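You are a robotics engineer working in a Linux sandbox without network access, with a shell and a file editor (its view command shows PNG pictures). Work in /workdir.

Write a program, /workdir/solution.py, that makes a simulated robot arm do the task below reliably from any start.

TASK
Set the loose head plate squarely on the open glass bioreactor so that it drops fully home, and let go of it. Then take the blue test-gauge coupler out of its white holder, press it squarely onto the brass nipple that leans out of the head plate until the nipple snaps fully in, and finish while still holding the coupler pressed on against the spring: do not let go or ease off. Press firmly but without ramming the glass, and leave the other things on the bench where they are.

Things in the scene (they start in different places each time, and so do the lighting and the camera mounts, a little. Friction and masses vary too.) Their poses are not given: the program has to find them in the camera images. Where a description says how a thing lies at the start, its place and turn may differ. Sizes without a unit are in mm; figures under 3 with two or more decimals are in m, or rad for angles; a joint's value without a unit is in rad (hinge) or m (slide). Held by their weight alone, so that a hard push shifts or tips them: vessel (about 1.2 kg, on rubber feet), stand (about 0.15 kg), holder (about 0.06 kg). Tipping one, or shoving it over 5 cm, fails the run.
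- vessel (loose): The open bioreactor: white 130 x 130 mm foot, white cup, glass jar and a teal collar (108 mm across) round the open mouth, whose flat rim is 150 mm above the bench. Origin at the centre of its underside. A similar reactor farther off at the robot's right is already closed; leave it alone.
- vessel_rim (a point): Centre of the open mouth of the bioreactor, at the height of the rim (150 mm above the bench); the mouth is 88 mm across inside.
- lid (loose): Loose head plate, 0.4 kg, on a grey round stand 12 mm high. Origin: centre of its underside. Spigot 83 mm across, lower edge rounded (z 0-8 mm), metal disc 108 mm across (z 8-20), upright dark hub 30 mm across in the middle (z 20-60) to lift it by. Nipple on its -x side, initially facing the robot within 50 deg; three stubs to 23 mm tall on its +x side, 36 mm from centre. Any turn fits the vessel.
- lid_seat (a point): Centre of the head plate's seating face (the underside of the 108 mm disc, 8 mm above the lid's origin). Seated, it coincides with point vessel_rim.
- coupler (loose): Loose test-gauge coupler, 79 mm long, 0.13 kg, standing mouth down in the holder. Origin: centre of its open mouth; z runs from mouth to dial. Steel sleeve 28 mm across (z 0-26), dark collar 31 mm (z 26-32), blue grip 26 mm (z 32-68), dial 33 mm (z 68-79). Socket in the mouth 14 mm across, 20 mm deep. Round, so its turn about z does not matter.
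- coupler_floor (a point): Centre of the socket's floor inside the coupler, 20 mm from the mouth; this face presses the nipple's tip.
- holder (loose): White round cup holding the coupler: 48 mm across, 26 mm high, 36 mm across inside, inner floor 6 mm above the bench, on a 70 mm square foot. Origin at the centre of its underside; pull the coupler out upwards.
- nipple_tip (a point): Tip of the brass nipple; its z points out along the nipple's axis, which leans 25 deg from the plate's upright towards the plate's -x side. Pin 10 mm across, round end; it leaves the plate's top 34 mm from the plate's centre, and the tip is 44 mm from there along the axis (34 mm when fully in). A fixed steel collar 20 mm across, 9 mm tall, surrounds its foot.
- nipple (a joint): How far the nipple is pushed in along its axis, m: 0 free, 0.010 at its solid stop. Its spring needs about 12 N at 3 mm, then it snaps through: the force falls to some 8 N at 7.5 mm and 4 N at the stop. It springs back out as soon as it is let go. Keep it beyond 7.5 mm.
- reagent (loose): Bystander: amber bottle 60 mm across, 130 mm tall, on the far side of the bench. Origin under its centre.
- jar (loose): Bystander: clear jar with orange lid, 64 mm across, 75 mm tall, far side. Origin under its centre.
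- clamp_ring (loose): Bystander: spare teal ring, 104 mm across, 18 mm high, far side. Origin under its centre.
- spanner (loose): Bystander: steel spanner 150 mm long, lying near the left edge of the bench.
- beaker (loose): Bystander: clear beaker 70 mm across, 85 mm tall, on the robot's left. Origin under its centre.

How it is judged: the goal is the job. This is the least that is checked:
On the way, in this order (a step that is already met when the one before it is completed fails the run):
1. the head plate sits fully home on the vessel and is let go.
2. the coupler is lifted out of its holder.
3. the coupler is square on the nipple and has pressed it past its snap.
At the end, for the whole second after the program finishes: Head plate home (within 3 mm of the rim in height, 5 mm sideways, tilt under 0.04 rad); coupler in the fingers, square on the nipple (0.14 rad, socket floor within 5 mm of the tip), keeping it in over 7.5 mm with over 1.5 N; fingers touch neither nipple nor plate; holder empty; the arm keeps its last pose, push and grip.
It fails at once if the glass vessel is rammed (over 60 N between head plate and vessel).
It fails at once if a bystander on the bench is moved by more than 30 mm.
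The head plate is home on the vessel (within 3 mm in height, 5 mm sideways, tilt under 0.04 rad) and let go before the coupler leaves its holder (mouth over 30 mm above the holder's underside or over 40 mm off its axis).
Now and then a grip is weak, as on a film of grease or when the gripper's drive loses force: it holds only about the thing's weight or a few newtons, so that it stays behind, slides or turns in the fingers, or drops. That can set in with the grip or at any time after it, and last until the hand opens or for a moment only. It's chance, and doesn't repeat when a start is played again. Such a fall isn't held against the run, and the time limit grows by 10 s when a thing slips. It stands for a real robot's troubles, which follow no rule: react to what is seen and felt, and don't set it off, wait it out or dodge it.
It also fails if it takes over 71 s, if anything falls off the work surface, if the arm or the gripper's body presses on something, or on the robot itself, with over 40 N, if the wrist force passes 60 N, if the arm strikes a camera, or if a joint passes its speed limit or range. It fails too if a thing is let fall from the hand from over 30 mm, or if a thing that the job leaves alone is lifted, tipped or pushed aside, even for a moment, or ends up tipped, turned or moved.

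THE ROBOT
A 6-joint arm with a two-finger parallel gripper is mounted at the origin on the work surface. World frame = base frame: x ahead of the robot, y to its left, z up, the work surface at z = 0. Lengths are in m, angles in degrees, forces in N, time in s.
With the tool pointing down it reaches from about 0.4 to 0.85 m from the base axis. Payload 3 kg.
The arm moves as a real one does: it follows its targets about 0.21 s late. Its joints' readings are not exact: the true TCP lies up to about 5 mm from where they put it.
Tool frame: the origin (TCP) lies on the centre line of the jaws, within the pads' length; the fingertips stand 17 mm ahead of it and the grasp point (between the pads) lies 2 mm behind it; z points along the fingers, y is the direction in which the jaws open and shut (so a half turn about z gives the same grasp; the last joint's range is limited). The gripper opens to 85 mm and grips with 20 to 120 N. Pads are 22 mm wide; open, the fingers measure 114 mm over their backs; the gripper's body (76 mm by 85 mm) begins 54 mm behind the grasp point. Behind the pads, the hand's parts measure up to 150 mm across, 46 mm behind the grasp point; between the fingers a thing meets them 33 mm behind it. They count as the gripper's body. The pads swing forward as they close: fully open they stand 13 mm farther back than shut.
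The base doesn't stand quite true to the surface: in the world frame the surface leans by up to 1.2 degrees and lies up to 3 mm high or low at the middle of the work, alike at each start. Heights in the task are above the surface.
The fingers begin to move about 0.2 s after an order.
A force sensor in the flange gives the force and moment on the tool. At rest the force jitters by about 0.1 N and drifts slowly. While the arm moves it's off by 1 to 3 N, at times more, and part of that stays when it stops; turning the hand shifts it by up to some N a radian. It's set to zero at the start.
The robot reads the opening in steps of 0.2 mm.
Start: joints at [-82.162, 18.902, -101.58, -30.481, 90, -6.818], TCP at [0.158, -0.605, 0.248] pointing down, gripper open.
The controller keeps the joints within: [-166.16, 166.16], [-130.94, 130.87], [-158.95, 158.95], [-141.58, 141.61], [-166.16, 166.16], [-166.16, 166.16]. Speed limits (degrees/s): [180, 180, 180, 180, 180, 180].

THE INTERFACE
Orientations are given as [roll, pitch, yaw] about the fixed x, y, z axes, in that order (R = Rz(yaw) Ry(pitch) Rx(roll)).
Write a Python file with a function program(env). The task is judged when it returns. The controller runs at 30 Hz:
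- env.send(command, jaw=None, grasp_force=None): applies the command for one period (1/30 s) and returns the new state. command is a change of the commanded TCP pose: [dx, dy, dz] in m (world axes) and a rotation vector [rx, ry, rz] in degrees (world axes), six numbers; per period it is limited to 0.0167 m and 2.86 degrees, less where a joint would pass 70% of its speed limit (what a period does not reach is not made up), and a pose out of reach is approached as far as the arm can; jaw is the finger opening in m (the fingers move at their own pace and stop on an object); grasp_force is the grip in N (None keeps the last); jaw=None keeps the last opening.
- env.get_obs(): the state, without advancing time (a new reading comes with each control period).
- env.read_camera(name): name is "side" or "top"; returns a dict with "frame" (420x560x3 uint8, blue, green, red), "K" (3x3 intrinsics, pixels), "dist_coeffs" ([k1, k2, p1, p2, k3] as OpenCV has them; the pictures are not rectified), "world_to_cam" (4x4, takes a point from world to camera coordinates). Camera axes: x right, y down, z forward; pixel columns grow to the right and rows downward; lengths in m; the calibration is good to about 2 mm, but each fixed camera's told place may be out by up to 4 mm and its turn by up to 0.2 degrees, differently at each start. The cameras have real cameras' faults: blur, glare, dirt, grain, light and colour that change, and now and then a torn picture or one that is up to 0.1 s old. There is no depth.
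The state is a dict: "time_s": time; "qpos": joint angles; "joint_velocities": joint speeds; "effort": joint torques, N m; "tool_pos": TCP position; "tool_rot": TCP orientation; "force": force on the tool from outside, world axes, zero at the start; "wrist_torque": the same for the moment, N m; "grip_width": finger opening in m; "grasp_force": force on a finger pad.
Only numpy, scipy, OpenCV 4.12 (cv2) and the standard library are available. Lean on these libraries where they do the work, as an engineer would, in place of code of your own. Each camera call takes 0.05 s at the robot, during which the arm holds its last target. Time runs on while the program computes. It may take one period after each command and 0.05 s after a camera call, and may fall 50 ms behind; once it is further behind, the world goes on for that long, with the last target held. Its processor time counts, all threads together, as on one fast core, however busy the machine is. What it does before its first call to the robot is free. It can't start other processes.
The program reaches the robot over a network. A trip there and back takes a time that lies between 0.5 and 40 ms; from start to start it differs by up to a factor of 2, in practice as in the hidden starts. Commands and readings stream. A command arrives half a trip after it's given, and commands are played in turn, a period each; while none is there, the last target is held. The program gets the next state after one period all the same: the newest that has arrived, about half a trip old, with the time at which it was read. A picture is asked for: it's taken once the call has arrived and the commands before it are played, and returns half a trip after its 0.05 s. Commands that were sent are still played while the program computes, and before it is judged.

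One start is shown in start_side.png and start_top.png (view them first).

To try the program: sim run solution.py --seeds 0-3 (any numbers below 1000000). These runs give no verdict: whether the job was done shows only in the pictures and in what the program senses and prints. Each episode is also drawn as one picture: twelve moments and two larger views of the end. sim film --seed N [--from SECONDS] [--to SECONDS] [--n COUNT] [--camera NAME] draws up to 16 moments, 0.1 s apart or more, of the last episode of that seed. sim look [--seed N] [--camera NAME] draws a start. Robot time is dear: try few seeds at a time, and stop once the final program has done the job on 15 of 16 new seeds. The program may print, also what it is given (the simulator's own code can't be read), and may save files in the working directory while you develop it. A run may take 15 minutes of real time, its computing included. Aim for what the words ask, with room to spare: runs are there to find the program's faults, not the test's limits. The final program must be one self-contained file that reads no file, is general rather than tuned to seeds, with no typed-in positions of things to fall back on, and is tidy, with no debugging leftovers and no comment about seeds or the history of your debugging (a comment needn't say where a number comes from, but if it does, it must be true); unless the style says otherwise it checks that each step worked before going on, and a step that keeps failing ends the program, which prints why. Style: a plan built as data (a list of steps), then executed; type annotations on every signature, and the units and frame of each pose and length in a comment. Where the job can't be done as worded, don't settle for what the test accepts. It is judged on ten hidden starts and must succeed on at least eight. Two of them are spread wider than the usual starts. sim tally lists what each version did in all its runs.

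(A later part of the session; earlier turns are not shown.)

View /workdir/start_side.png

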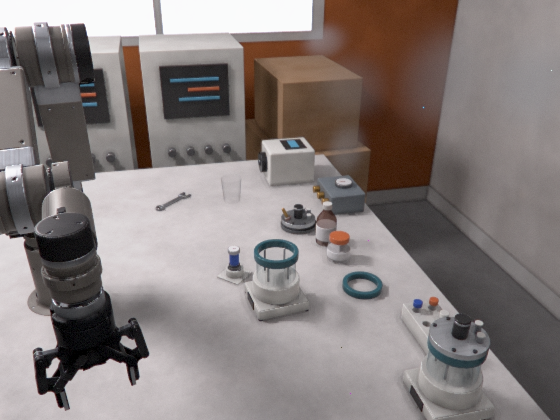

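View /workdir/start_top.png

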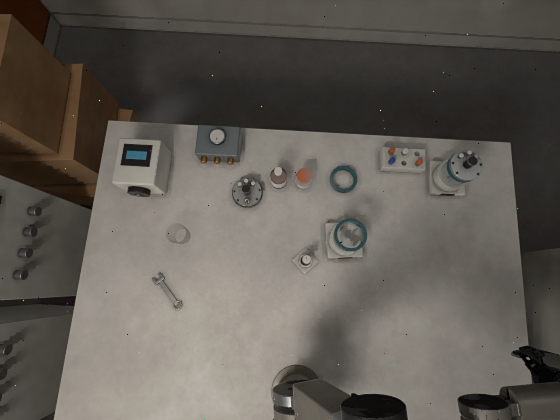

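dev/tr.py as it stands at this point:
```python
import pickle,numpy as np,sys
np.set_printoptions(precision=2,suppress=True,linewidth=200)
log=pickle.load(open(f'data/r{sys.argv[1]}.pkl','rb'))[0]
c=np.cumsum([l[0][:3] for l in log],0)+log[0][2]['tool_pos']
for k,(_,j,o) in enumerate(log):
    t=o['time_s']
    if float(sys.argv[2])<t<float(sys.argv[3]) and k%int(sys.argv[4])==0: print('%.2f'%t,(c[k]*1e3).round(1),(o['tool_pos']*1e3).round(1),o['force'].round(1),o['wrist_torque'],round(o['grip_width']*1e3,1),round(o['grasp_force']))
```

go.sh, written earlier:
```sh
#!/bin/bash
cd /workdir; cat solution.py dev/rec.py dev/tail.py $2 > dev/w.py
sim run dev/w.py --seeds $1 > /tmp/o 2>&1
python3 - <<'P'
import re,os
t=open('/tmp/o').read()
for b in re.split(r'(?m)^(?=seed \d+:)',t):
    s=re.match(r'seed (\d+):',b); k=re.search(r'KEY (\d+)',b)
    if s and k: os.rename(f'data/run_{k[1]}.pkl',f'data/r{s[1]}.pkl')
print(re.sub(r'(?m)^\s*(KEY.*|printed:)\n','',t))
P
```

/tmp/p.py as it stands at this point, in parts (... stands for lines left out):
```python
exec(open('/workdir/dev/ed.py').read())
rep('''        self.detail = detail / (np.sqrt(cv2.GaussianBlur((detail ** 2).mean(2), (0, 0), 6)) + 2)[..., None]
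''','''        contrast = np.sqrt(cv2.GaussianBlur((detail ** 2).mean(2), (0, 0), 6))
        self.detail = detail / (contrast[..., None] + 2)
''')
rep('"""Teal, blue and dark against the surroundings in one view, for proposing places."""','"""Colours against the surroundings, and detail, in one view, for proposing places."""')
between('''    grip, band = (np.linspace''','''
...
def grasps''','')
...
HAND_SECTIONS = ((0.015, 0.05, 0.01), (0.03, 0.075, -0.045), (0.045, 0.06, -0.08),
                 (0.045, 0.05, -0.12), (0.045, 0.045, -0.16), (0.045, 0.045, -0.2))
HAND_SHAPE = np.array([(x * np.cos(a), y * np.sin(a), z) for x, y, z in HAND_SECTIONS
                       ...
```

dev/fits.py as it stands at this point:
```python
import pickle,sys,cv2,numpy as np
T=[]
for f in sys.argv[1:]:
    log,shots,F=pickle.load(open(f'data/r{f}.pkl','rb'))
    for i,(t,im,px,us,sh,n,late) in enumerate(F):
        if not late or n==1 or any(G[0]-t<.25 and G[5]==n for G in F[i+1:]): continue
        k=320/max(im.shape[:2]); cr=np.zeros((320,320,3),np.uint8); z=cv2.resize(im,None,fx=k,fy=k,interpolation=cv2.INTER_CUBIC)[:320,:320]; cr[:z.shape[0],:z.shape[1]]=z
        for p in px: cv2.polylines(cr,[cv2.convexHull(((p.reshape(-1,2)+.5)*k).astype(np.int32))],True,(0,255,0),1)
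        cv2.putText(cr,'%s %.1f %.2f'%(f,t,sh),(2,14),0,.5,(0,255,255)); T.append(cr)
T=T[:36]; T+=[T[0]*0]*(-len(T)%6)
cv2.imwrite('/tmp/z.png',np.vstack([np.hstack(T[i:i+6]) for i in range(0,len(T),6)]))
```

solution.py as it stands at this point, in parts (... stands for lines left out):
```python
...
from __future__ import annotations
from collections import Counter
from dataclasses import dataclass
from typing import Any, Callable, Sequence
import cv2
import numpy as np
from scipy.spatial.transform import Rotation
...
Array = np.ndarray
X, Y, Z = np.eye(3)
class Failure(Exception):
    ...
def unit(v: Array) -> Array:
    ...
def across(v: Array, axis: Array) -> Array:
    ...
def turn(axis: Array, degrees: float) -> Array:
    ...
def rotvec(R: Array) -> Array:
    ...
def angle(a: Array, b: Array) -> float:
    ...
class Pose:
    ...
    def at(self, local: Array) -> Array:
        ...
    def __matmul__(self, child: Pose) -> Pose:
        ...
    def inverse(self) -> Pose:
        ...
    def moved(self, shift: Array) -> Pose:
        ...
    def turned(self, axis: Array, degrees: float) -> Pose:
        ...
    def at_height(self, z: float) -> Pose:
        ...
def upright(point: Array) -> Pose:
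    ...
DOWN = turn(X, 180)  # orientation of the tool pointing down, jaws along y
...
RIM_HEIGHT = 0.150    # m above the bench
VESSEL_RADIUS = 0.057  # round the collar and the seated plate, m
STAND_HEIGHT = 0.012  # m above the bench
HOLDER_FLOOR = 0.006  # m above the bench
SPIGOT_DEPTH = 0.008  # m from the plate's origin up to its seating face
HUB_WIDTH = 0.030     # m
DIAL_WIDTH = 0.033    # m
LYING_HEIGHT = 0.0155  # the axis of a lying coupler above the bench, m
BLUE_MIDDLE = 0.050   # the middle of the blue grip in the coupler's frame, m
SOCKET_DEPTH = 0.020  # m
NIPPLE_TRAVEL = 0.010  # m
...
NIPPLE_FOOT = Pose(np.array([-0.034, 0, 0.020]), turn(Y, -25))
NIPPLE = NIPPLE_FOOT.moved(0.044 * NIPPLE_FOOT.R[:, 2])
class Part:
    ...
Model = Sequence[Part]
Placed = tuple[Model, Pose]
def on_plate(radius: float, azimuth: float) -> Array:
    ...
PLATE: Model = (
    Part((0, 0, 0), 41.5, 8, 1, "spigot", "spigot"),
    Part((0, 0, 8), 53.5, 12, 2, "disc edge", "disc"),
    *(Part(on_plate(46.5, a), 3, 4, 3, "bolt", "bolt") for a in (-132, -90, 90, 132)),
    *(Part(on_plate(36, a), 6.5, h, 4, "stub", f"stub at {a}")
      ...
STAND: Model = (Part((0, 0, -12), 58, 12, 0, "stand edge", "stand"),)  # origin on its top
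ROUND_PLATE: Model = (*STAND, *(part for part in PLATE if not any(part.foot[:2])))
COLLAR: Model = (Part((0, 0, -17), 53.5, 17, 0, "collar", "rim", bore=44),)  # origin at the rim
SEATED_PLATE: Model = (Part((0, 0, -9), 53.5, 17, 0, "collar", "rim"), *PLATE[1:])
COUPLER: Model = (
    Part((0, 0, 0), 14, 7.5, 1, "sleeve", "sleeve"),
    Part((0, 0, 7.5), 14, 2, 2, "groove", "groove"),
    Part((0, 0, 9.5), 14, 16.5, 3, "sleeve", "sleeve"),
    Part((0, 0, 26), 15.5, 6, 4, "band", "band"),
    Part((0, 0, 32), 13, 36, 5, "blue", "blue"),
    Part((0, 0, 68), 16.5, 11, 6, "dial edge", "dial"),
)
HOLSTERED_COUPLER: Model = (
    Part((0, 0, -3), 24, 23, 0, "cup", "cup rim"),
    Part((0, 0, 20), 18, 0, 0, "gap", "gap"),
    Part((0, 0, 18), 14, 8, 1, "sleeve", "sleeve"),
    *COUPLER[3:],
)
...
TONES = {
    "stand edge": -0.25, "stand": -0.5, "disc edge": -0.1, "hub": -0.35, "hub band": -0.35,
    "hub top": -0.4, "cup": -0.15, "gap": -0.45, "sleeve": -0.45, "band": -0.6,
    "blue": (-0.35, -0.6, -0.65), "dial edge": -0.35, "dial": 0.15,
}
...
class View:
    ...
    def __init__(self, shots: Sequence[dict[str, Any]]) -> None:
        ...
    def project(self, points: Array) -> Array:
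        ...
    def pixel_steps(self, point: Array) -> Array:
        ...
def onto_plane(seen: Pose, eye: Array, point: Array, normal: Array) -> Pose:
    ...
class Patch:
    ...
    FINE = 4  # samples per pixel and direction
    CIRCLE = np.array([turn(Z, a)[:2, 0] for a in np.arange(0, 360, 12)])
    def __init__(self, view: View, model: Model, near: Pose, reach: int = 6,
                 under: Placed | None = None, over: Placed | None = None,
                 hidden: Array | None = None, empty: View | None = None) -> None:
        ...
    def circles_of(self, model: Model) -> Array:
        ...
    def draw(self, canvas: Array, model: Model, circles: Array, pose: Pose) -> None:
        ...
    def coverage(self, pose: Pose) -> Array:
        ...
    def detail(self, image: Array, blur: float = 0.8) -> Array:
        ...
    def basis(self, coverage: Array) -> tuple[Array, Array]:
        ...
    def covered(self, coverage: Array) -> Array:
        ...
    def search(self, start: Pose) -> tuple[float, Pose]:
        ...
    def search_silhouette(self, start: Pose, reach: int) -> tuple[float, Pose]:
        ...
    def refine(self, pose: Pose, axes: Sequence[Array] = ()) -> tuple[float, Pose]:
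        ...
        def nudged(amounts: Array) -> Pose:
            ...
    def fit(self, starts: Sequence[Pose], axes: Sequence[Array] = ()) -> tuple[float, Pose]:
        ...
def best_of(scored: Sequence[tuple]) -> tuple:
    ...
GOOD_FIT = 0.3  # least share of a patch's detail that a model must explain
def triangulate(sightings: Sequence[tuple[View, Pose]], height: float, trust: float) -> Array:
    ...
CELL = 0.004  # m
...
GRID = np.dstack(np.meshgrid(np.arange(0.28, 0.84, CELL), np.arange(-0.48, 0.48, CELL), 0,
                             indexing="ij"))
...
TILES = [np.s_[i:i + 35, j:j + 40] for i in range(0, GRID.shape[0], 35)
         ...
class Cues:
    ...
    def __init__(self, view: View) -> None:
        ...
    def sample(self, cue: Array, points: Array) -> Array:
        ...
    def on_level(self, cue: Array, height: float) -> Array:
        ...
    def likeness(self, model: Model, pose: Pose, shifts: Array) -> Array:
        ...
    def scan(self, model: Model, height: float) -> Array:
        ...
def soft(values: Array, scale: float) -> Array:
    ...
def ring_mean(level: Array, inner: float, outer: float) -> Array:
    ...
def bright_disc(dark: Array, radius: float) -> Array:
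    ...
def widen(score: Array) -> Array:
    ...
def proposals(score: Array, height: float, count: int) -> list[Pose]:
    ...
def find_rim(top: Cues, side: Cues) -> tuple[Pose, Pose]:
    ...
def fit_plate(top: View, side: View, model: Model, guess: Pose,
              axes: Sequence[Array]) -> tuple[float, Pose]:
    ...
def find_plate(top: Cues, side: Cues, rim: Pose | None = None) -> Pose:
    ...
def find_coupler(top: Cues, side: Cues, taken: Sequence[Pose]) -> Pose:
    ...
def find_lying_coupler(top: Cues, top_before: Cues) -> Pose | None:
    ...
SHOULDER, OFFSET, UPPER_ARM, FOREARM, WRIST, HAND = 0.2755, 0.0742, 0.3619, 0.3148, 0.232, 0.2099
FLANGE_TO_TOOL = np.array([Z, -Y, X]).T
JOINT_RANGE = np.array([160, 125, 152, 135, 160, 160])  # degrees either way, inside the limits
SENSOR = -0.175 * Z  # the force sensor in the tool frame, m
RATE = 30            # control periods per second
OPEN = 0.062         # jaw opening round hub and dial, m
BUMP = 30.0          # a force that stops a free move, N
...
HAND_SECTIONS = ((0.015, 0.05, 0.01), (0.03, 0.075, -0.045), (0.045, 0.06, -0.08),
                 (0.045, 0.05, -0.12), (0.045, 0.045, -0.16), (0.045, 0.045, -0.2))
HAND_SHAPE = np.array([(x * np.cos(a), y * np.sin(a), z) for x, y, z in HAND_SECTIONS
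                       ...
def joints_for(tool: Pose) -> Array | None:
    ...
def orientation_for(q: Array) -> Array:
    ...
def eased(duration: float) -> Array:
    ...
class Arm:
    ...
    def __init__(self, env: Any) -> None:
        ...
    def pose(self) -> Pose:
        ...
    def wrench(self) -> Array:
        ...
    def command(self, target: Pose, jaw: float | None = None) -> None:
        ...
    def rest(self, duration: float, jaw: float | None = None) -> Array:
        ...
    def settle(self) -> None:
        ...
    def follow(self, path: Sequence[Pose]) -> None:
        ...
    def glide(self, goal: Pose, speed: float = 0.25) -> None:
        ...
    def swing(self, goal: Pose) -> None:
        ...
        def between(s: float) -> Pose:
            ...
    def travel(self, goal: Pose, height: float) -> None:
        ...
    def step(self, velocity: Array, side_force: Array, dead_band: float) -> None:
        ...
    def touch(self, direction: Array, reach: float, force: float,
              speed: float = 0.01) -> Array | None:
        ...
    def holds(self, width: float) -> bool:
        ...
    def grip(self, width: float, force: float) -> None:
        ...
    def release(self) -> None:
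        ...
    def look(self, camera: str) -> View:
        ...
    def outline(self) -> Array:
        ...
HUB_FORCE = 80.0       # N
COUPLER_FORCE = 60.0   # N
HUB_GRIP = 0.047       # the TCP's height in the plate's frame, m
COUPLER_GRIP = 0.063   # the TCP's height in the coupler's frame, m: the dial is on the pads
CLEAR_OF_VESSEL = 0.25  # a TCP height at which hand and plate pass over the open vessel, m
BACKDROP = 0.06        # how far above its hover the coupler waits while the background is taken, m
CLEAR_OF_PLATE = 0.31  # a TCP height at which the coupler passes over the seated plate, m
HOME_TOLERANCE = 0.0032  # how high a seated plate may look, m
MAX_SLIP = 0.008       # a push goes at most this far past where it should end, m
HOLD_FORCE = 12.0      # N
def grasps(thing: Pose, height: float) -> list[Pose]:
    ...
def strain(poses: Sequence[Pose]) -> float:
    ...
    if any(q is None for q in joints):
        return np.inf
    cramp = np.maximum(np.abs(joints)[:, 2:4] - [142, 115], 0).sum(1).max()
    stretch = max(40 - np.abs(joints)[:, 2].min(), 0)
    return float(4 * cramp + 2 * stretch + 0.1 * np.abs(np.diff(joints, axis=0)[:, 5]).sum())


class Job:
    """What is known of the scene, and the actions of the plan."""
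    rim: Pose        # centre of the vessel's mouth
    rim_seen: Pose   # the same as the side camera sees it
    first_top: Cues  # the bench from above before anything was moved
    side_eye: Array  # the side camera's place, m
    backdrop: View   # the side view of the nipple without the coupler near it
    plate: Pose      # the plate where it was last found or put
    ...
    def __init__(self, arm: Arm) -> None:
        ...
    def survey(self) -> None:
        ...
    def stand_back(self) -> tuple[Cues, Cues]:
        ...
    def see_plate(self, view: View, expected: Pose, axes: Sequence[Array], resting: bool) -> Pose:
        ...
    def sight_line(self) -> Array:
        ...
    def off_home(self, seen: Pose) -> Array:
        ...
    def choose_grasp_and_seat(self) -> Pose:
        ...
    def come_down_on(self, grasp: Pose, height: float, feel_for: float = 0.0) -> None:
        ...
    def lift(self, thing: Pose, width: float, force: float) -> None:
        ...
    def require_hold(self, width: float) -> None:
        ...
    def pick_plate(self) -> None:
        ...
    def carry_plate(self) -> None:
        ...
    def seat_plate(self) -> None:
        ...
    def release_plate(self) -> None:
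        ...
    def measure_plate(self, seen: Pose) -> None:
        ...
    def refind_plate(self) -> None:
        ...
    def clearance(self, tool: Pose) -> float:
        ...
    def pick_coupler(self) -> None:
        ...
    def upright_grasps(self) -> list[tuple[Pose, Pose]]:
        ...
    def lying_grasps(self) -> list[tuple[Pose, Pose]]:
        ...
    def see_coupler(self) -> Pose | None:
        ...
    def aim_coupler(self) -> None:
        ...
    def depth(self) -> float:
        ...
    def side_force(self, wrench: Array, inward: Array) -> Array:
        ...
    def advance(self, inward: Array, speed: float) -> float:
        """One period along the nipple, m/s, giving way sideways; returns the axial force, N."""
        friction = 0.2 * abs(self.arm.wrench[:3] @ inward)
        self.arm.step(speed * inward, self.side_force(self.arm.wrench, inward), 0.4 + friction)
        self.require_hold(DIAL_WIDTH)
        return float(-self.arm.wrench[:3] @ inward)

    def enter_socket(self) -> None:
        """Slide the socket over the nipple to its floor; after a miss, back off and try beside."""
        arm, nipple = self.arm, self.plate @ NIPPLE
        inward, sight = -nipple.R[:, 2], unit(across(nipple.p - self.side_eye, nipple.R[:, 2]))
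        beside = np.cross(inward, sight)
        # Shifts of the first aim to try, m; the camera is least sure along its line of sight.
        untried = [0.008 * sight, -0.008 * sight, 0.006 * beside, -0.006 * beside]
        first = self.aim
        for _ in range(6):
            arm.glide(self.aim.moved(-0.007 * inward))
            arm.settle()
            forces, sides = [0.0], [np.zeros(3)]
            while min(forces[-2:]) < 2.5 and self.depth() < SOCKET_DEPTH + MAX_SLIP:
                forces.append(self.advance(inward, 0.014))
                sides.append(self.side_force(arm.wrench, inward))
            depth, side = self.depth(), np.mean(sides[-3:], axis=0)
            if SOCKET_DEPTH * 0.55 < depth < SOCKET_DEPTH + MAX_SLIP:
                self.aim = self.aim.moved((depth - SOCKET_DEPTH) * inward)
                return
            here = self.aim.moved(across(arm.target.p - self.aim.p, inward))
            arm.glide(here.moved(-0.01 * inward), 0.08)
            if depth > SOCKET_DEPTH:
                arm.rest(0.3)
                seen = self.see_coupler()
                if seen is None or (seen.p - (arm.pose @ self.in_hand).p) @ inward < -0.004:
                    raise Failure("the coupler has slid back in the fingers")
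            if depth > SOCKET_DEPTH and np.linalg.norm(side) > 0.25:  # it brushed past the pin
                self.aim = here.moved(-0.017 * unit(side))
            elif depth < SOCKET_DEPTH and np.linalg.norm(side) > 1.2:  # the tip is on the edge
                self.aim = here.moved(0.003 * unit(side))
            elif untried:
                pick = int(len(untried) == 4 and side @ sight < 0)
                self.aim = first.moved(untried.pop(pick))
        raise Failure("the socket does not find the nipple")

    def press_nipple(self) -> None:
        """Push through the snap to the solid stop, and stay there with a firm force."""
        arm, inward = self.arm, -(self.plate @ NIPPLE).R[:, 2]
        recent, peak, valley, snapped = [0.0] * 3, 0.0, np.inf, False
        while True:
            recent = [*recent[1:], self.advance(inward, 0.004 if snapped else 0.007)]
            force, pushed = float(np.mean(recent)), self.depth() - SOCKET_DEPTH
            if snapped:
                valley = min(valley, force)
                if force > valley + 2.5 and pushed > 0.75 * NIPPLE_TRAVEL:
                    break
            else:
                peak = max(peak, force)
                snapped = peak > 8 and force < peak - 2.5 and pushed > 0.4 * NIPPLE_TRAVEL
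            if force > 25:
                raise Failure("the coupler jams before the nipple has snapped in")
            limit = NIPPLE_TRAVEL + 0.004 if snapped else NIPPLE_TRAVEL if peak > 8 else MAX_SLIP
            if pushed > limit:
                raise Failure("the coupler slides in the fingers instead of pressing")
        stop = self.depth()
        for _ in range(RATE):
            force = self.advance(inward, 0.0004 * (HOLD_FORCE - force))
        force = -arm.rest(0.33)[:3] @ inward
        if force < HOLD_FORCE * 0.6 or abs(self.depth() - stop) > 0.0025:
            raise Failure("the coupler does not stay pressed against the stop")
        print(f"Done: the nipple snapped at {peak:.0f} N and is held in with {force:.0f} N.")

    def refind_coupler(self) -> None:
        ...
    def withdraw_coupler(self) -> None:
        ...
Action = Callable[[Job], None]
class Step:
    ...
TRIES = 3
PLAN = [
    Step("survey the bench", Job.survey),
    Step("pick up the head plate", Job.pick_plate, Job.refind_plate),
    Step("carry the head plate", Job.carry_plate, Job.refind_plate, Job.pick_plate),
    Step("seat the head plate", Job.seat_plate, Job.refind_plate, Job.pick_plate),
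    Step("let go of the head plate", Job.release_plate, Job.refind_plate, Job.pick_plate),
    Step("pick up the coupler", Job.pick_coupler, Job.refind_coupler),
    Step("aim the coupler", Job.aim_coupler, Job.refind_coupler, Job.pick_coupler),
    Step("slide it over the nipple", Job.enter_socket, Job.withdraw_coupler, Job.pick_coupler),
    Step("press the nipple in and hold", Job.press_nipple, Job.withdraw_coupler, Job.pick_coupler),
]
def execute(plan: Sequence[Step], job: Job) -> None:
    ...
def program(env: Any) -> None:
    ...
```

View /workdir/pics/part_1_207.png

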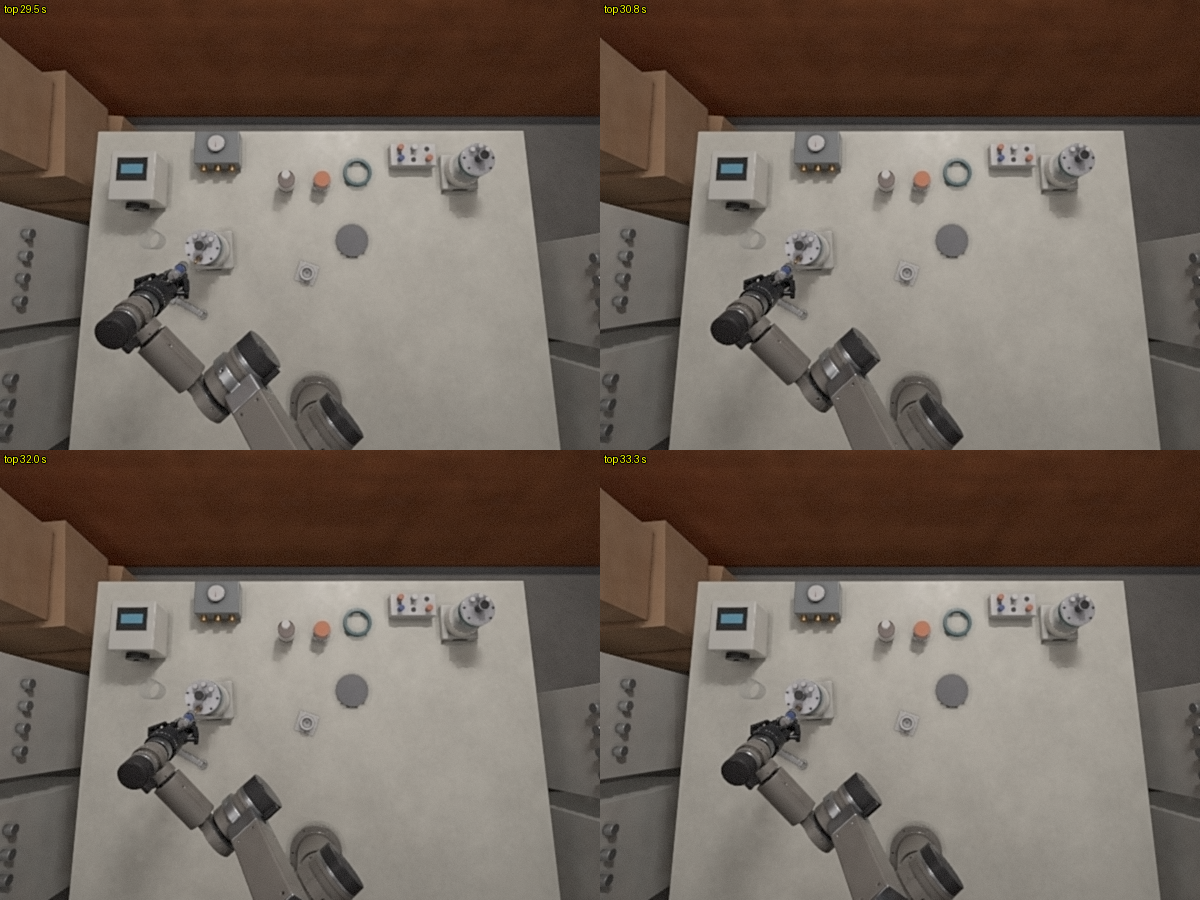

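```bash
cd /workdir; python3 dev/tr.py 203 8.2 9.8 3; cat > /tmp/p.py <<'E'
exec(open('/workdir/dev/ed.py').read())
between('''    def enter_socket(self)''','''    def press_nipple''','''    def enter_socket(self) -> None:
        """Slide the socket over the nipple to its floor; after a miss, try the likeliest place."""
        arm, belief = self.arm, PinBelief()
        for _ in range(8):
            nipple = self.plate @ NIPPLE
            inward = -nipple.R[:, 2]
            sight = unit(across(nipple.p - self.side_eye, inward))
            plane = np.array([sight, np.cross(inward, sight)])
            arm.glide(self.aim.moved(belief.best() @ plane - 0.007 * inward))
            arm.settle()
            forces, sides, depth = [0.0], [np.zeros(3)], self.depth()
            # A firmer push at the mouth lets the nipple's round tip centre itself.
            while (min(forces[-2:]) < (2.5 if depth > SOCKET_DEPTH / 2 else 4.5)
                   and depth < SOCKET_DEPTH + MAX_SLIP):
                forces.append(self.advance(inward, 0.014))
                sides.append(self.side_force(arm.wrench, inward))
                depth = self.depth()
            if SOCKET_DEPTH * 0.55 < depth < SOCKET_DEPTH + MAX_SLIP:
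                self.aim = self.aim.moved((depth - SOCKET_DEPTH) * inward)
                return
            passed = depth > SOCKET_DEPTH
            belief.missed(plane @ (arm.pose.p - self.aim.p), plane @ np.mean(sides[-4:], 0), passed)
            arm.glide(arm.target.moved(-(depth + 0.012) * inward), 0.08)
            if passed:
                arm.rest(0.3)
                seen = self.see_coupler()
                if seen is None or (seen.p - (arm.pose @ self.in_hand).p) @ inward < -0.004:
                    raise Failure("the coupler has slid back in the fingers")
                self.aim_coupler()  # brushing past the nipple may have turned the plate
        raise Failure("the socket does not find the nipple")

''')
rep('''class Job:
''','''class PinBelief:
    """How likely the nipple is at each offset from the aim.

    Offsets are in m, at right angles to the nipple: along the side camera's line of sight,
    where the aim is least sure, and across it.
    """
    OFFSETS = np.dstack(np.mgrid[-25:26, -12:13]) / 1000

    def __init__(self) -> None:
        self.odds = (1 + ((self.OFFSETS / [0.008, 0.004]) ** 2).sum(2)) ** -3

    def best(self) -> Array:
        """The offset at which the socket is likeliest to catch the nipple."""
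        return self.OFFSETS.reshape(-1, 2)[cv2.GaussianBlur(self.odds, (0, 0), 1.5).argmax()]

    def missed(self, tried: Array, side_force: Array, passed: bool) -> None:
        """The sleeve landed on the nipple and was drawn towards it, or passed and was pushed off."""
        to_pin = self.OFFSETS - tried
        distance = np.linalg.norm(to_pin, axis=2) + 1e-9
        possible = distance > 0.013 if passed else (distance > 0.003) & (distance < 0.016)
        pull = side_force / (0.6 + np.linalg.norm(side_force)) * (-3 if passed else 3)
        self.odds *= (possible + 0.002) * np.exp(to_pin @ pull / distance)
        self.odds = cv2.GaussianBlur(self.odds, (0, 0), 0.6)


class Job:
''')
save()
E
python3 /tmp/p.py; python3 - <<'E'
import sys; sys.path.insert(0,'/workdir')
from solution import *
rng=np.random.default_rng(0)
for noise in (.2,.5,1.0):
  for e in ((4,0),(6,1),(9,0),(12,2),(0,4.5),(16,0)):
    N=[]
    for k in range(100):
        b=PinBelief(); p=np.array(e)/1000
        for n in range(1,12):
            t=b.best()+rng.normal(0,.0008,2); d=np.linalg.norm(p-t)
            if d<.003: break
            f=.8 if d<.006 else .2 if d<.014 else -.7 if d<.019 else 0
            b.missed(t,unit(p-t)*f+rng.normal(0,noise if d<.014 else .15,2),d>.015)
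        N.append(n)
    print(noise,e,np.mean(N),np.mean(np.array(N)>8))
E
cat > /tmp/off.py <<'E'

_aim=Job.aim_coupler
def _aim2(j):
    _aim(j); j.aim=j.aim.moved(OFF*(j.plate@NIPPLE).R[:,1])
PLAN=[Step(s.name,_aim2 if s.action is _aim else s.action,s.remedy,s.resume) for s in PLAN]; Job.aim_coupler=_aim2
_trace(PinBelief,'missed',lambda b,r,*a:'at %s side %s passed %s next %s'%(a[0]*1e3,a[1],a[2],b.best()*1e3))
E
(echo "OFF=0"; cat /tmp/off.py) > /tmp/e.py; bash dev/go.sh 207 /tmp/e.py | grep -v see_plate;  (echo "OFF=0.008"; cat /tmp/off.py) > /tmp/e.py; bash dev/go.sh 201-202 /tmp/e.py | grep -v see_plate
```

```text
8.28 [ 580.8 -102.3   55.5] [ 580.8 -102.    56.2] [ 3.2 -1.6 -0.3] [ 0.05  0.09 -0.06] 45.9 0
8.38 [ 580.8 -102.3   55.5] [ 580.8 -102.    56.2] [ 2.8 -1.6 -0.2] [ 0.05  0.1  -0.07] 45.9 0
8.47 [ 580.8 -102.3   55.5] [ 580.8 -101.9   56.2] [ 3.  -1.6 -0.4] [ 0.04  0.09 -0.07] 45.1 0
8.57 [ 580.8 -102.3   55.5] [ 580.8 -102.    56.2] [ 3.2 -1.4 -0.1] [ 0.05  0.08 -0.06] 40.6 0
8.68 [ 580.8 -102.3   55.5] [ 580.8 -102.    56.2] [ 3.2 -1.6 -0.5] [ 0.05  0.09 -0.06] 36.1 0
8.78 [ 580.8 -102.3   55.5] [ 580.8 -102.    56.2] [ 3.2 -1.5  0. ] [-0.04  0.09 -0.07] 31.6 0
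8.88 [ 580.8 -102.3   55.5] [ 581.  -102.    56.4] [-1.9 -0.8 23.5] [ 0.44  0.92 -0.07] 28.4 72
8.97 [ 580.8 -102.3   55.5] [ 581.  -102.    56.4] [-2.6 -0.  27.2] [ 0.46  1.04 -0.06] 28.2 77
9.07 [ 580.8 -102.3   55.5] [ 580.9 -102.    56.4] [-2.7 -0.3 27.6] [ 0.46  1.04 -0.07] 28.2 77
9.18 [ 580.8 -102.3   55.5] [ 581.  -101.9   56.4] [-2.9 -0.7 27.2] [ 0.45  1.04 -0.06] 28.2 77
9.28 [ 580.8 -102.3   57.6] [ 581.  -102.    56.4] [-2.9 -0.5 27.5] [ 0.46  1.05 -0.07] 28.2 77
9.38 [ 580.8 -102.3   63.4] [ 581.  -102.    56.4] [-2.8 -0.5 27.6] [ 0.47  1.03 -0.06] 28.2 77
9.47 [ 580.8 -102.3   71.6] [ 580.5 -101.8   56.6] [ 4.1 -1.7  2.4] [ 0.12 -0.22 -0.09] 28.1 79
9.57 [ 580.8 -102.3   80. ] [ 579.4 -101.5   59.7] [ 2.5 -1.3 -4.7] [ 0.05  0.08 -0.05] 28.1 79
9.68 [ 580.8 -102.3   86.8] [ 579.8 -101.6   68.1] [ 2.3 -0.6 -4.4] [ 0.03  0.06 -0.06] 28.1 79
9.78 [ 580.8 -102.3   90.3] [ 579.9 -101.6   76.6] [ 4.2 -1.1 -4.4] [ 0.03  0.09 -0.07] 28.1 79
0.2 (4, 0) 1.94 0.0
0.2 (6, 1) 2.42 0.0
0.2 (9, 0) 3.47 0.0
0.2 (12, 2) 4.3 0.0
0.2 (0, 4.5) 3.08 0.0
0.2 (16, 0) 2.41 0.0
0.5 (4, 0) 2.12 0.0
0.5 (6, 1) 3.2 0.02
0.5 (9, 0) 4.07 0.03
0.5 (12, 2) 4.72 0.05
0.5 (0, 4.5) 3.5 0.03
0.5 (16, 0) 2.62 0.01
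1.0 (4, 0) 2.88 0.05
1.0 (6, 1) 3.65 0.07
1.0 (9, 0) 5.03 0.09
1.0 (12, 2) 5.75 0.14
1.0 (0, 4.5) 5.39 0.25
1.0 (16, 0) 2.85 0.04
seed 207: ran (38.74 s, 1.43 s of it while the program computed)
  peaks (forces smoothed over 0.04 s; joint_speed as a share of its limit): {'wrist_N': 13.68, 'joint_speed': 0.46}
      1.6 choose_grasp_and_seat rim [493.3 346.2 148.6] plate [ 531.8 -134.     9.1] [0.  0.  9.1] seat -10
     14.7 touch [-3.2 -1.1 15. ] [-84.6  75.6  -8.3] at [492.5 346.4 197.6]
     18.3 touch [-2.2 -1.2 13.6] [25.3 27.1  5.9] at [493.1 351.7 190.7]
     30.7 see_coupler w 30.9 fit 0.69 innip [-0.7  1.1 31. ] ang 0.2 hand [-3.   0.  65.3]
     31.6 see_coupler w 30.9 fit 0.59 innip [-0.4  0.3 18.1] ang 0.2 hand [-2.9  0.  64.8]
    Done: the nipple snapped at 12 N and is held in with 14 N.
    first 2N at depth -0.4, end depth 30.9, max side 2.5, end side [ 0.7 -2.4] drift [ 0.8 -0.3] end t 37.1
seed 207 drawn, picture: /workdir/pics/film_91_207.png
1 run

seed 201: ran (35.34 s, 1.24 s of it while the program computed)
  peaks (forces smoothed over 0.04 s; joint_speed as a share of its limit): {'wrist_N': 13.5, 'joint_speed': 0.43}
      1.3 choose_grasp_and_seat rim [610.8 131.6 149.8] plate [ 562.8 -206.6    9.9] [ 0.   0.  20.2] seat -10
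     14.2 touch [-3.2 -1.2 13.6] [45.2 46.  11.1] at [612.7 131.4 191.4]
     25.5 see_coupler w 30.7 fit 0.58 innip [ 4.5 -0.4 27.9] ang 0.1 hand [ 3.7  0.  68.4]
     26.3 see_coupler w 30.7 fit 0.64 innip [ 0.5 -0.4 17.9] ang 0.1 hand [ 3.7  0.  67.5]
     28.0 missed at [1.  0.2] side [-0.6 -0.2] passed False next [-4.  0.]
    Done: the nipple snapped at 11 N and is held in with 14 N.
    first 2N at depth -0.6, end depth 30.8, max side 2.1, end side [-0.6 -2. ] drift [ 1.8 -4.5] end t 33.7
seed 202: ran (37.0 s, 1.04 s of it while the program computed)
  peaks (forces smoothed over 0.04 s; joint_speed as a share of its limit): {'wrist_N': 13.16, 'joint_speed': 0.35}
      1.0 choose_grasp_and_seat rim [ 438.5 -346.   149.4] plate [439.2 233.8  14.3] [ 0.   0.  11.6] seat 0
     16.7 touch [-1.8  2.4 15.7] [47.4 49.7  1.6] at [ 435.9 -346.3  189.1]
     28.8 see_coupler w 30.7 fit 0.65 innip [ 5.6 -0.3 31.6] ang 0.2 hand [ 3.6  0.  66.5]
     29.7 see_coupler w 30.7 fit 0.65 innip [-0.1 -1.2 18.4] ang 0.1 hand [ 3.8  0.  65.6]
    Done: the nipple snapped at 11 N and is held in with 14 N.
    weak at [24.] force 8.82651373744011
    first 2N at depth 0.5, end depth 30.5, max side 1.8, end side [-0.2  0.3] drift [ 0.5 -1.3] end t 35.4
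seed 201 drawn, picture: /workdir/pics/film_93_201.png
seed 202 drawn, picture: /workdir/pics/film_93_202.png
2 run
```

```bash
cd /workdir; python3 - <<'E'
exec(open('/workdir/dev/ed.py').read())
rep('"""The sleeve landed on the nipple and was drawn towards it, or passed and was pushed off."""','"""Note a miss: landing on the nipple draws the sleeve to it, passing pushes it away."""')
save()
E
awk 'length>100{print NR": "$0}' solution.py; sim run solution.py --seeds 300-307 2>&1 | grep -v -e drawn -e 'printed:'
```

```text
seed 300: ran (38.88 s, 0.87 s of it while the program computed)
  peaks (forces smoothed over 0.04 s; joint_speed as a share of its limit): {'wrist_N': 14.7, 'joint_speed': 0.36}
    Done: the nipple snapped at 12 N and is held in with 17 N.
seed 301: ran (33.41 s, 0.51 s of it while the program computed)
  peaks (forces smoothed over 0.04 s; joint_speed as a share of its limit): {'wrist_N': 13.27, 'joint_speed': 0.35}
    Done: the nipple snapped at 11 N and is held in with 14 N.
seed 302: ran (36.06 s, 0.53 s of it while the program computed)
  peaks (forces smoothed over 0.04 s; joint_speed as a share of its limit): {'wrist_N': 13.88, 'joint_speed': 0.4}
    Done: the nipple snapped at 11 N and is held in with 14 N.
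seed 303: ran (35.87 s, 1.0 s of it while the program computed)
  peaks (forces smoothed over 0.04 s; joint_speed as a share of its limit): {'wrist_N': 13.81, 'joint_speed': 0.39}
    Done: the nipple snapped at 12 N and is held in with 16 N.
seed 304: ran (38.53 s, 0.62 s of it while the program computed)
  peaks (forces smoothed over 0.04 s; joint_speed as a share of its limit): {'wrist_N': 14.65, 'joint_speed': 0.44}
    Done: the nipple snapped at 11 N and is held in with 13 N.
seed 305: ran (39.08 s, 1.04 s of it while the program computed)
  peaks (forces smoothed over 0.04 s; joint_speed as a share of its limit): {'wrist_N': 12.84, 'joint_speed': 0.36}
    Done: the nipple snapped at 11 N and is held in with 13 N.
seed 306: ran (35.83 s, 0.55 s of it while the program computed)
  peaks (forces smoothed over 0.04 s; joint_speed as a share of its limit): {'wrist_N': 13.13, 'joint_speed': 0.48}
    Done: the nipple snapped at 12 N and is held in with 15 N.
seed 307: ran (34.84 s, 0.66 s of it while the program computed)
  peaks (forces smoothed over 0.04 s; joint_speed as a share of its limit): {'wrist_N': 13.3, 'joint_speed': 0.44}
    Done: the nipple snapped at 12 N and is held in with 15 N.
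8 run
```

```bash
cd /workdir; sim run solution.py --seeds 308-315 2>&1 | grep -v -e drawn -e 'printed:'; python3 - <<'E'
import cv2,glob,numpy as np
T=[]
for s in range(300,316):
    im=cv2.imread(sorted(glob.glob(f'pics/film_*_{s}.png'))[-1]); c=im[675:,600:][60:330,130:400]
    c=cv2.resize(c,(480,480),interpolation=cv2.INTER_CUBIC); cv2.putText(c,str(s),(5,470),0,.8,(0,255,255),2); T.append(c)
cv2.imwrite('/tmp/z.png',np.vstack([np.hstack(T[i:i+4]) for i in range(0,16,4)]))
E
```

View /tmp/z.png

```text
seed 308: ran (32.77 s, 0.61 s of it while the program computed)
  peaks (forces smoothed over 0.04 s; joint_speed as a share of its limit): {'wrist_N': 13.08, 'joint_speed': 0.44}
    Done: the nipple snapped at 12 N and is held in with 15 N.
seed 309: ran (36.89 s, 0.57 s of it while the program computed)
  peaks (forces smoothed over 0.04 s; joint_speed as a share of its limit): {'wrist_N': 12.45, 'joint_speed': 0.44}
    Done: the nipple snapped at 12 N and is held in with 14 N.
seed 310: ran (47.89 s, 0.79 s of it while the program computed)
  peaks (forces smoothed over 0.04 s; joint_speed as a share of its limit): {'wrist_N': 19.91, 'joint_speed': 0.44}
    Done: the nipple snapped at 11 N and is held in with 14 N.
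seed 311: ran (35.75 s, 0.82 s of it while the program computed)
  peaks (forces smoothed over 0.04 s; joint_speed as a share of its limit): {'wrist_N': 13.13, 'joint_speed': 0.43}
    Done: the nipple snapped at 11 N and is held in with 15 N.
seed 312: ran (36.4 s, 0.53 s of it while the program computed)
  peaks (forces smoothed over 0.04 s; joint_speed as a share of its limit): {'wrist_N': 10.39, 'joint_speed': 0.47}
    Done: the nipple snapped at 11 N and is held in with 12 N.
seed 313: ran (36.23 s, 0.52 s of it while the program computed)
  peaks (forces smoothed over 0.04 s; joint_speed as a share of its limit): {'wrist_N': 13.51, 'joint_speed': 0.43}
    Done: the nipple snapped at 12 N and is held in with 15 N.
seed 314: ran (35.8 s, 0.65 s of it while the program computed)
  peaks (forces smoothed over 0.04 s; joint_speed as a share of its limit): {'wrist_N': 13.03, 'joint_speed': 0.32}
    Done: the nipple snapped at 11 N and is held in with 14 N.
seed 315: ran (61.93 s, 0.52 s of it while the program computed)
  peaks (forces smoothed over 0.04 s; joint_speed as a share of its limit): {'wrist_N': 25.81, 'joint_speed': 0.35}
    Could not slide it over the nipple: the coupler has slid back in the fingers.
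    Done: the nipple snapped at 12 N and is held in with 15 N.
8 run
```

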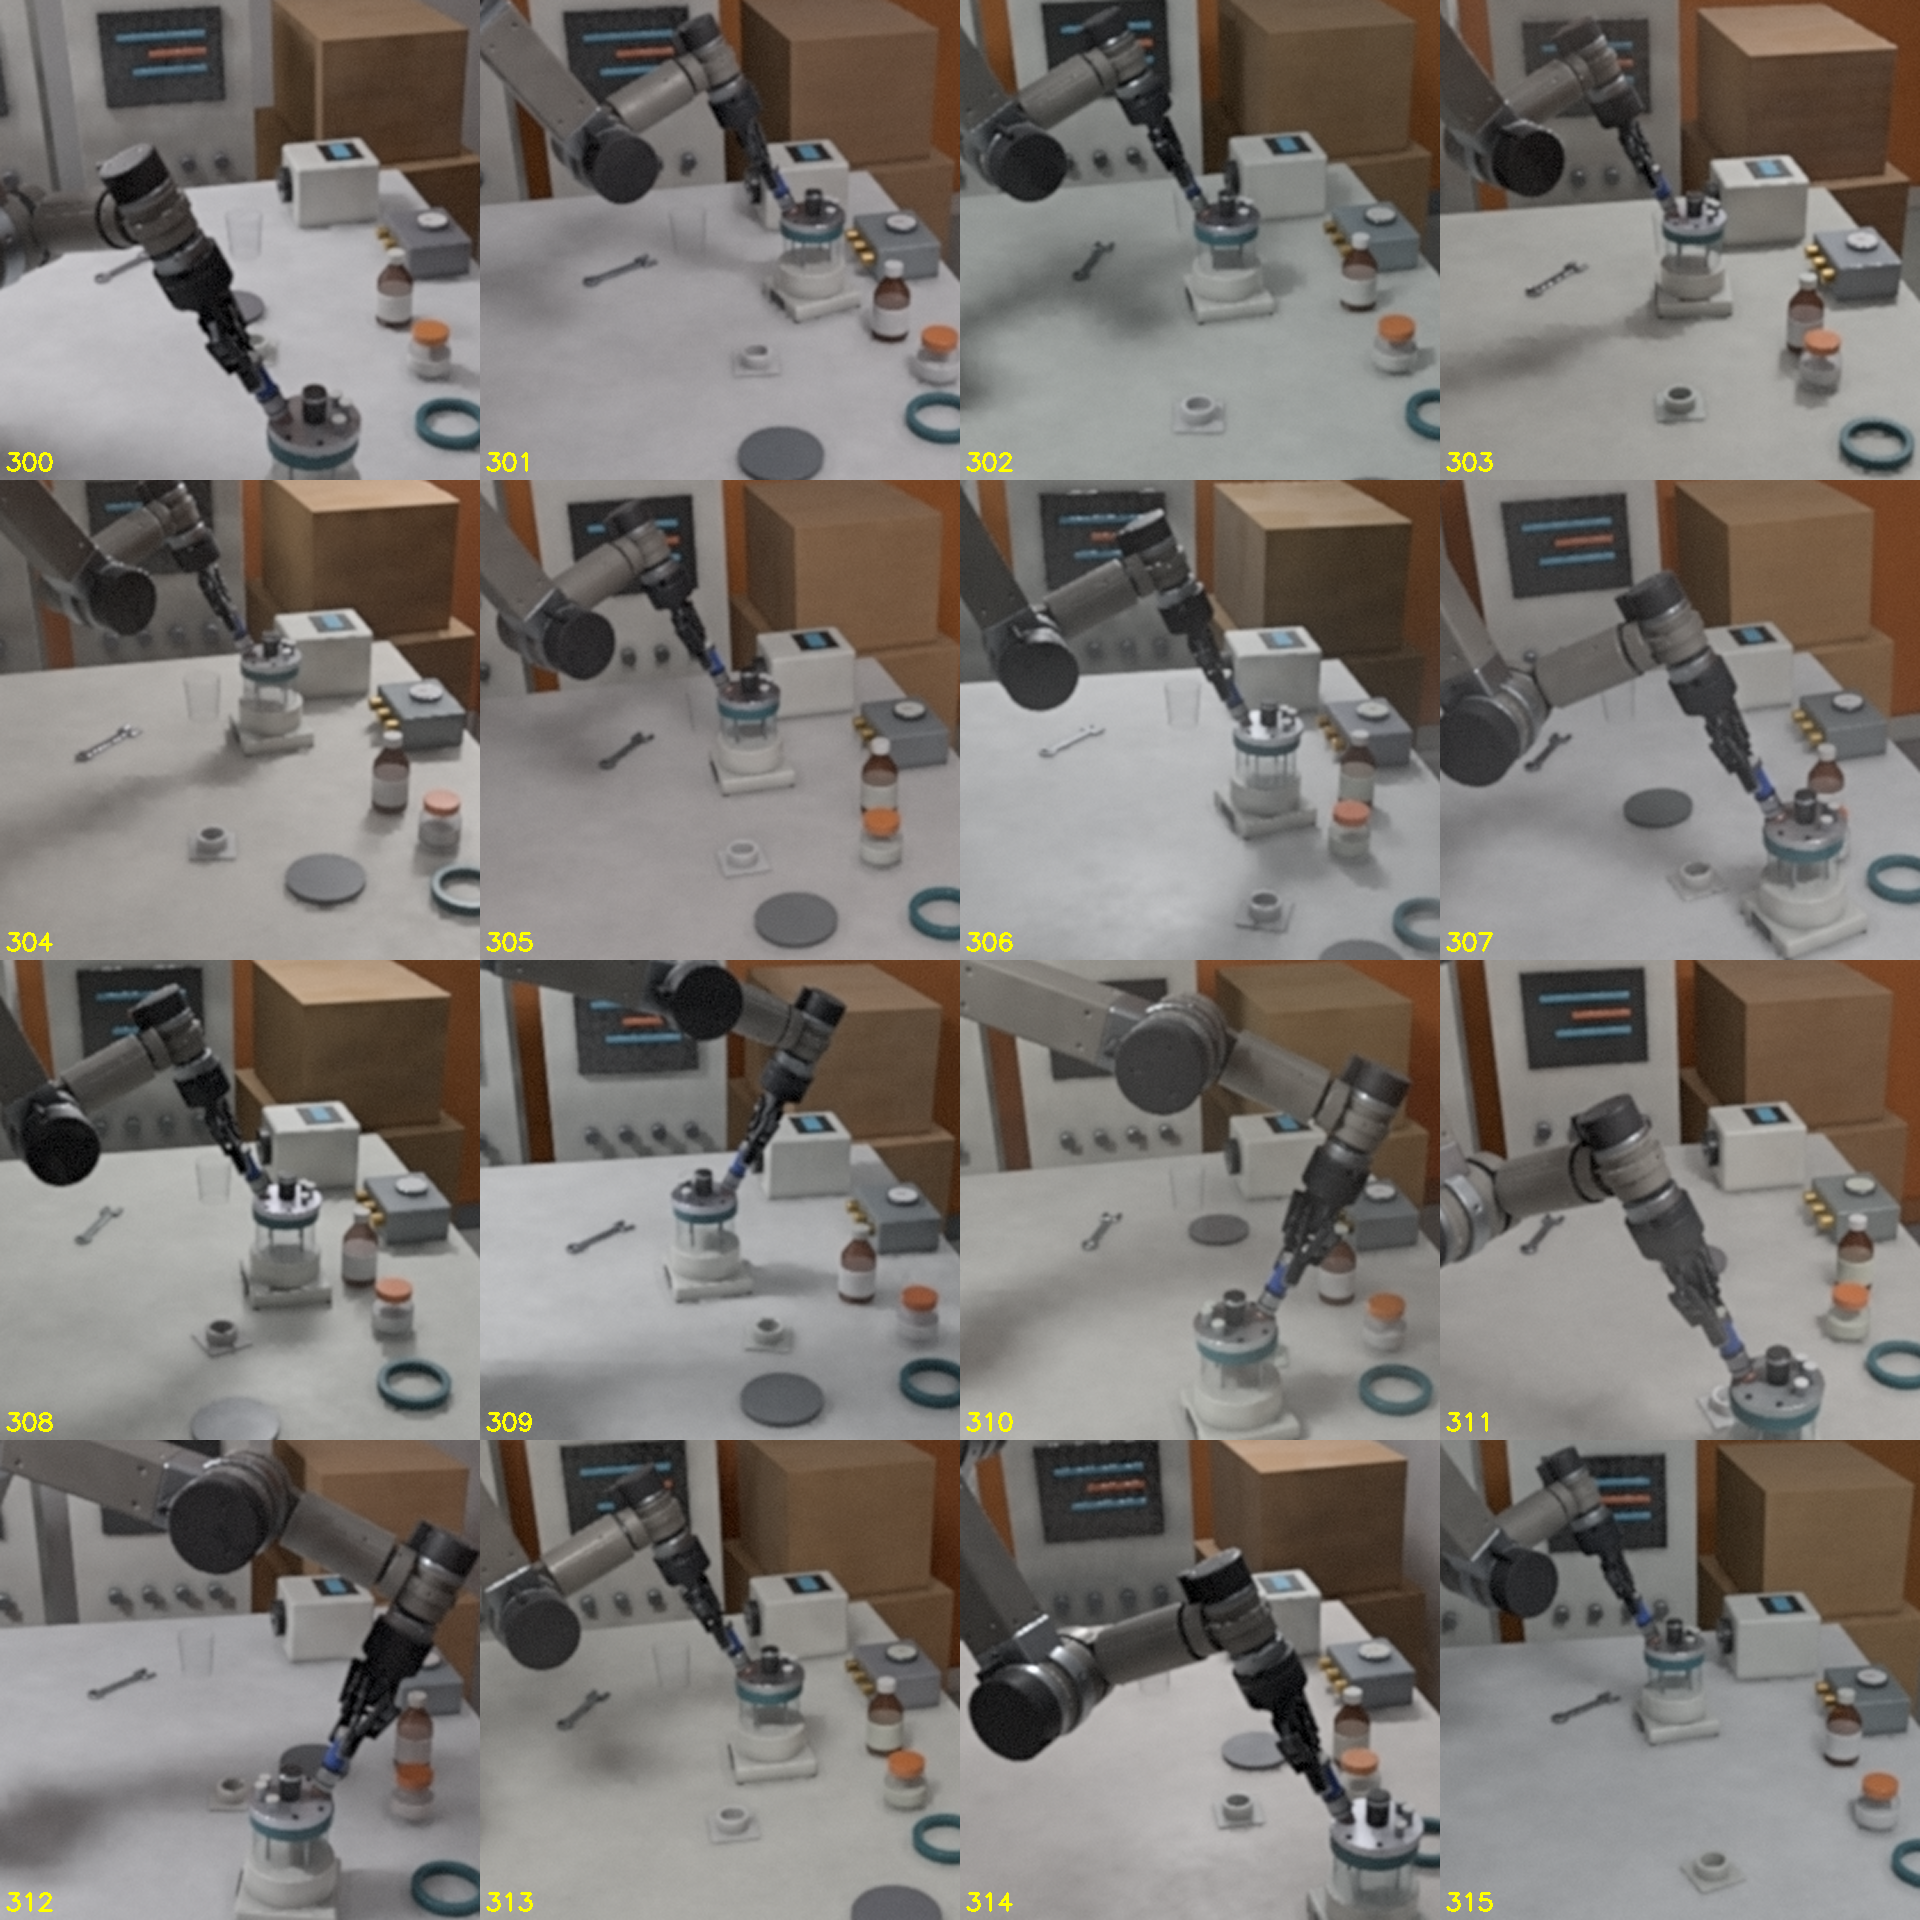

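```bash
cd /workdir; sim tally | tail -22; ls pics/film_*_310.png; cp $(ls pics/film_*_310.png | tail -1) /tmp/z.png; grep -n -i -E 'seed|debug|open\(|pickle|TODO' solution.py; wc -l solution.py
```

View /tmp/z.png

```text
versions 1-10: 73 runs
version 11, dev/w.py: 1 runs, on seeds 21; peak wrist force 13 N, highest fall 180 mm, largest shift of a thing to be left alone 0 mm
version 12, dev/w.py: 1 runs, on seeds 21; peak wrist force 12 N, highest fall 164 mm, largest shift of a thing to be left alone 0 mm
version 13, dev/w.py: 1 runs, on seeds 22; peak wrist force 15 N, highest fall 24 mm, largest shift of a thing to be left alone 1 mm
version 14, dev/w.py: 1 runs, on seeds 21; peak wrist force 42 N, highest fall 180 mm, largest shift of a thing to be left alone 0 mm
version 15, dev/w.py: 1 runs, on seeds 23; peak wrist force 52 N, highest fall 178 mm, largest shift of a thing to be left alone 0 mm
version 16, dev/w.py: 1 runs, on seeds 24; peak wrist force 20 N, highest fall 0 mm, largest shift of a thing to be left alone 0 mm
version 17, dev/w.py: 1 runs, on seeds 25; peak wrist force 11 N, highest fall 317 mm, largest shift of a thing to be left alone 0 mm
version 18, dev/w.py: 8 runs, on seeds 200-207; peak wrist force 28 N, highest fall 0 mm, largest shift of a thing to be left alone 0 mm
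version 19, dev/w.py: 2 runs, on seeds 200-201; peak wrist force 26 N, highest fall 0 mm, largest shift of a thing to be left alone 0 mm
version 20, dev/w.py: 1 runs, on seeds 207; peak wrist force 14 N, highest fall 0 mm, largest shift of a thing to be left alone 0 mm
version 21, dev/w.py: 2 runs, on seeds 201-202; peak wrist force 14 N, highest fall 0 mm, largest shift of a thing to be left alone 0 mm
version 22, solution.py as it stands: 16 runs, on seeds 300-315; peak wrist force 26 N, highest fall 0 mm, largest shift of a thing to be left alone 0 mm
pics/film_109_310.png
1223 solution.py
```

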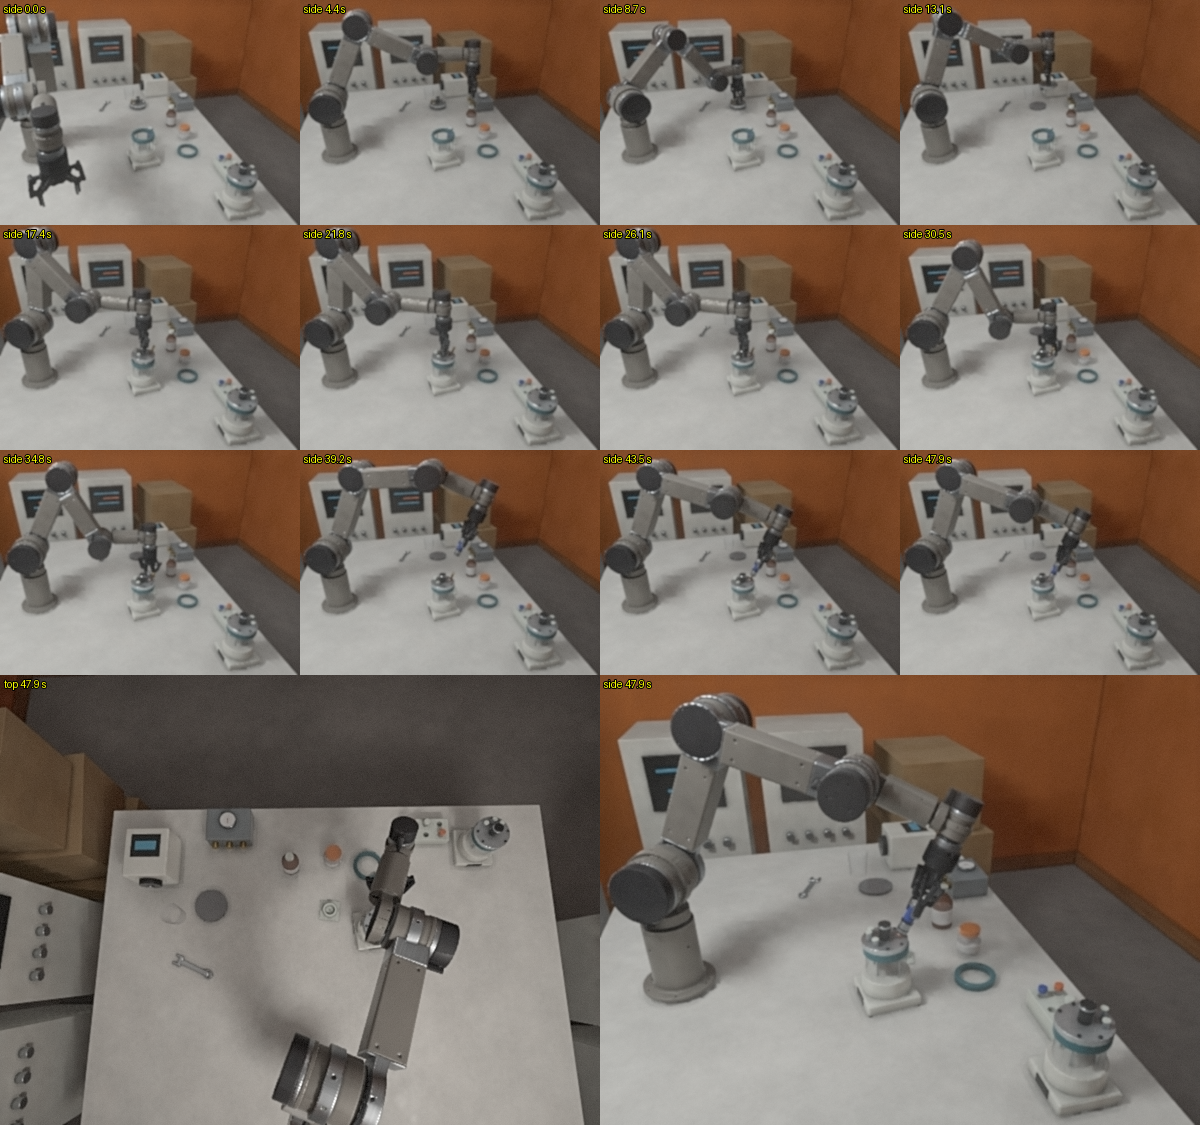

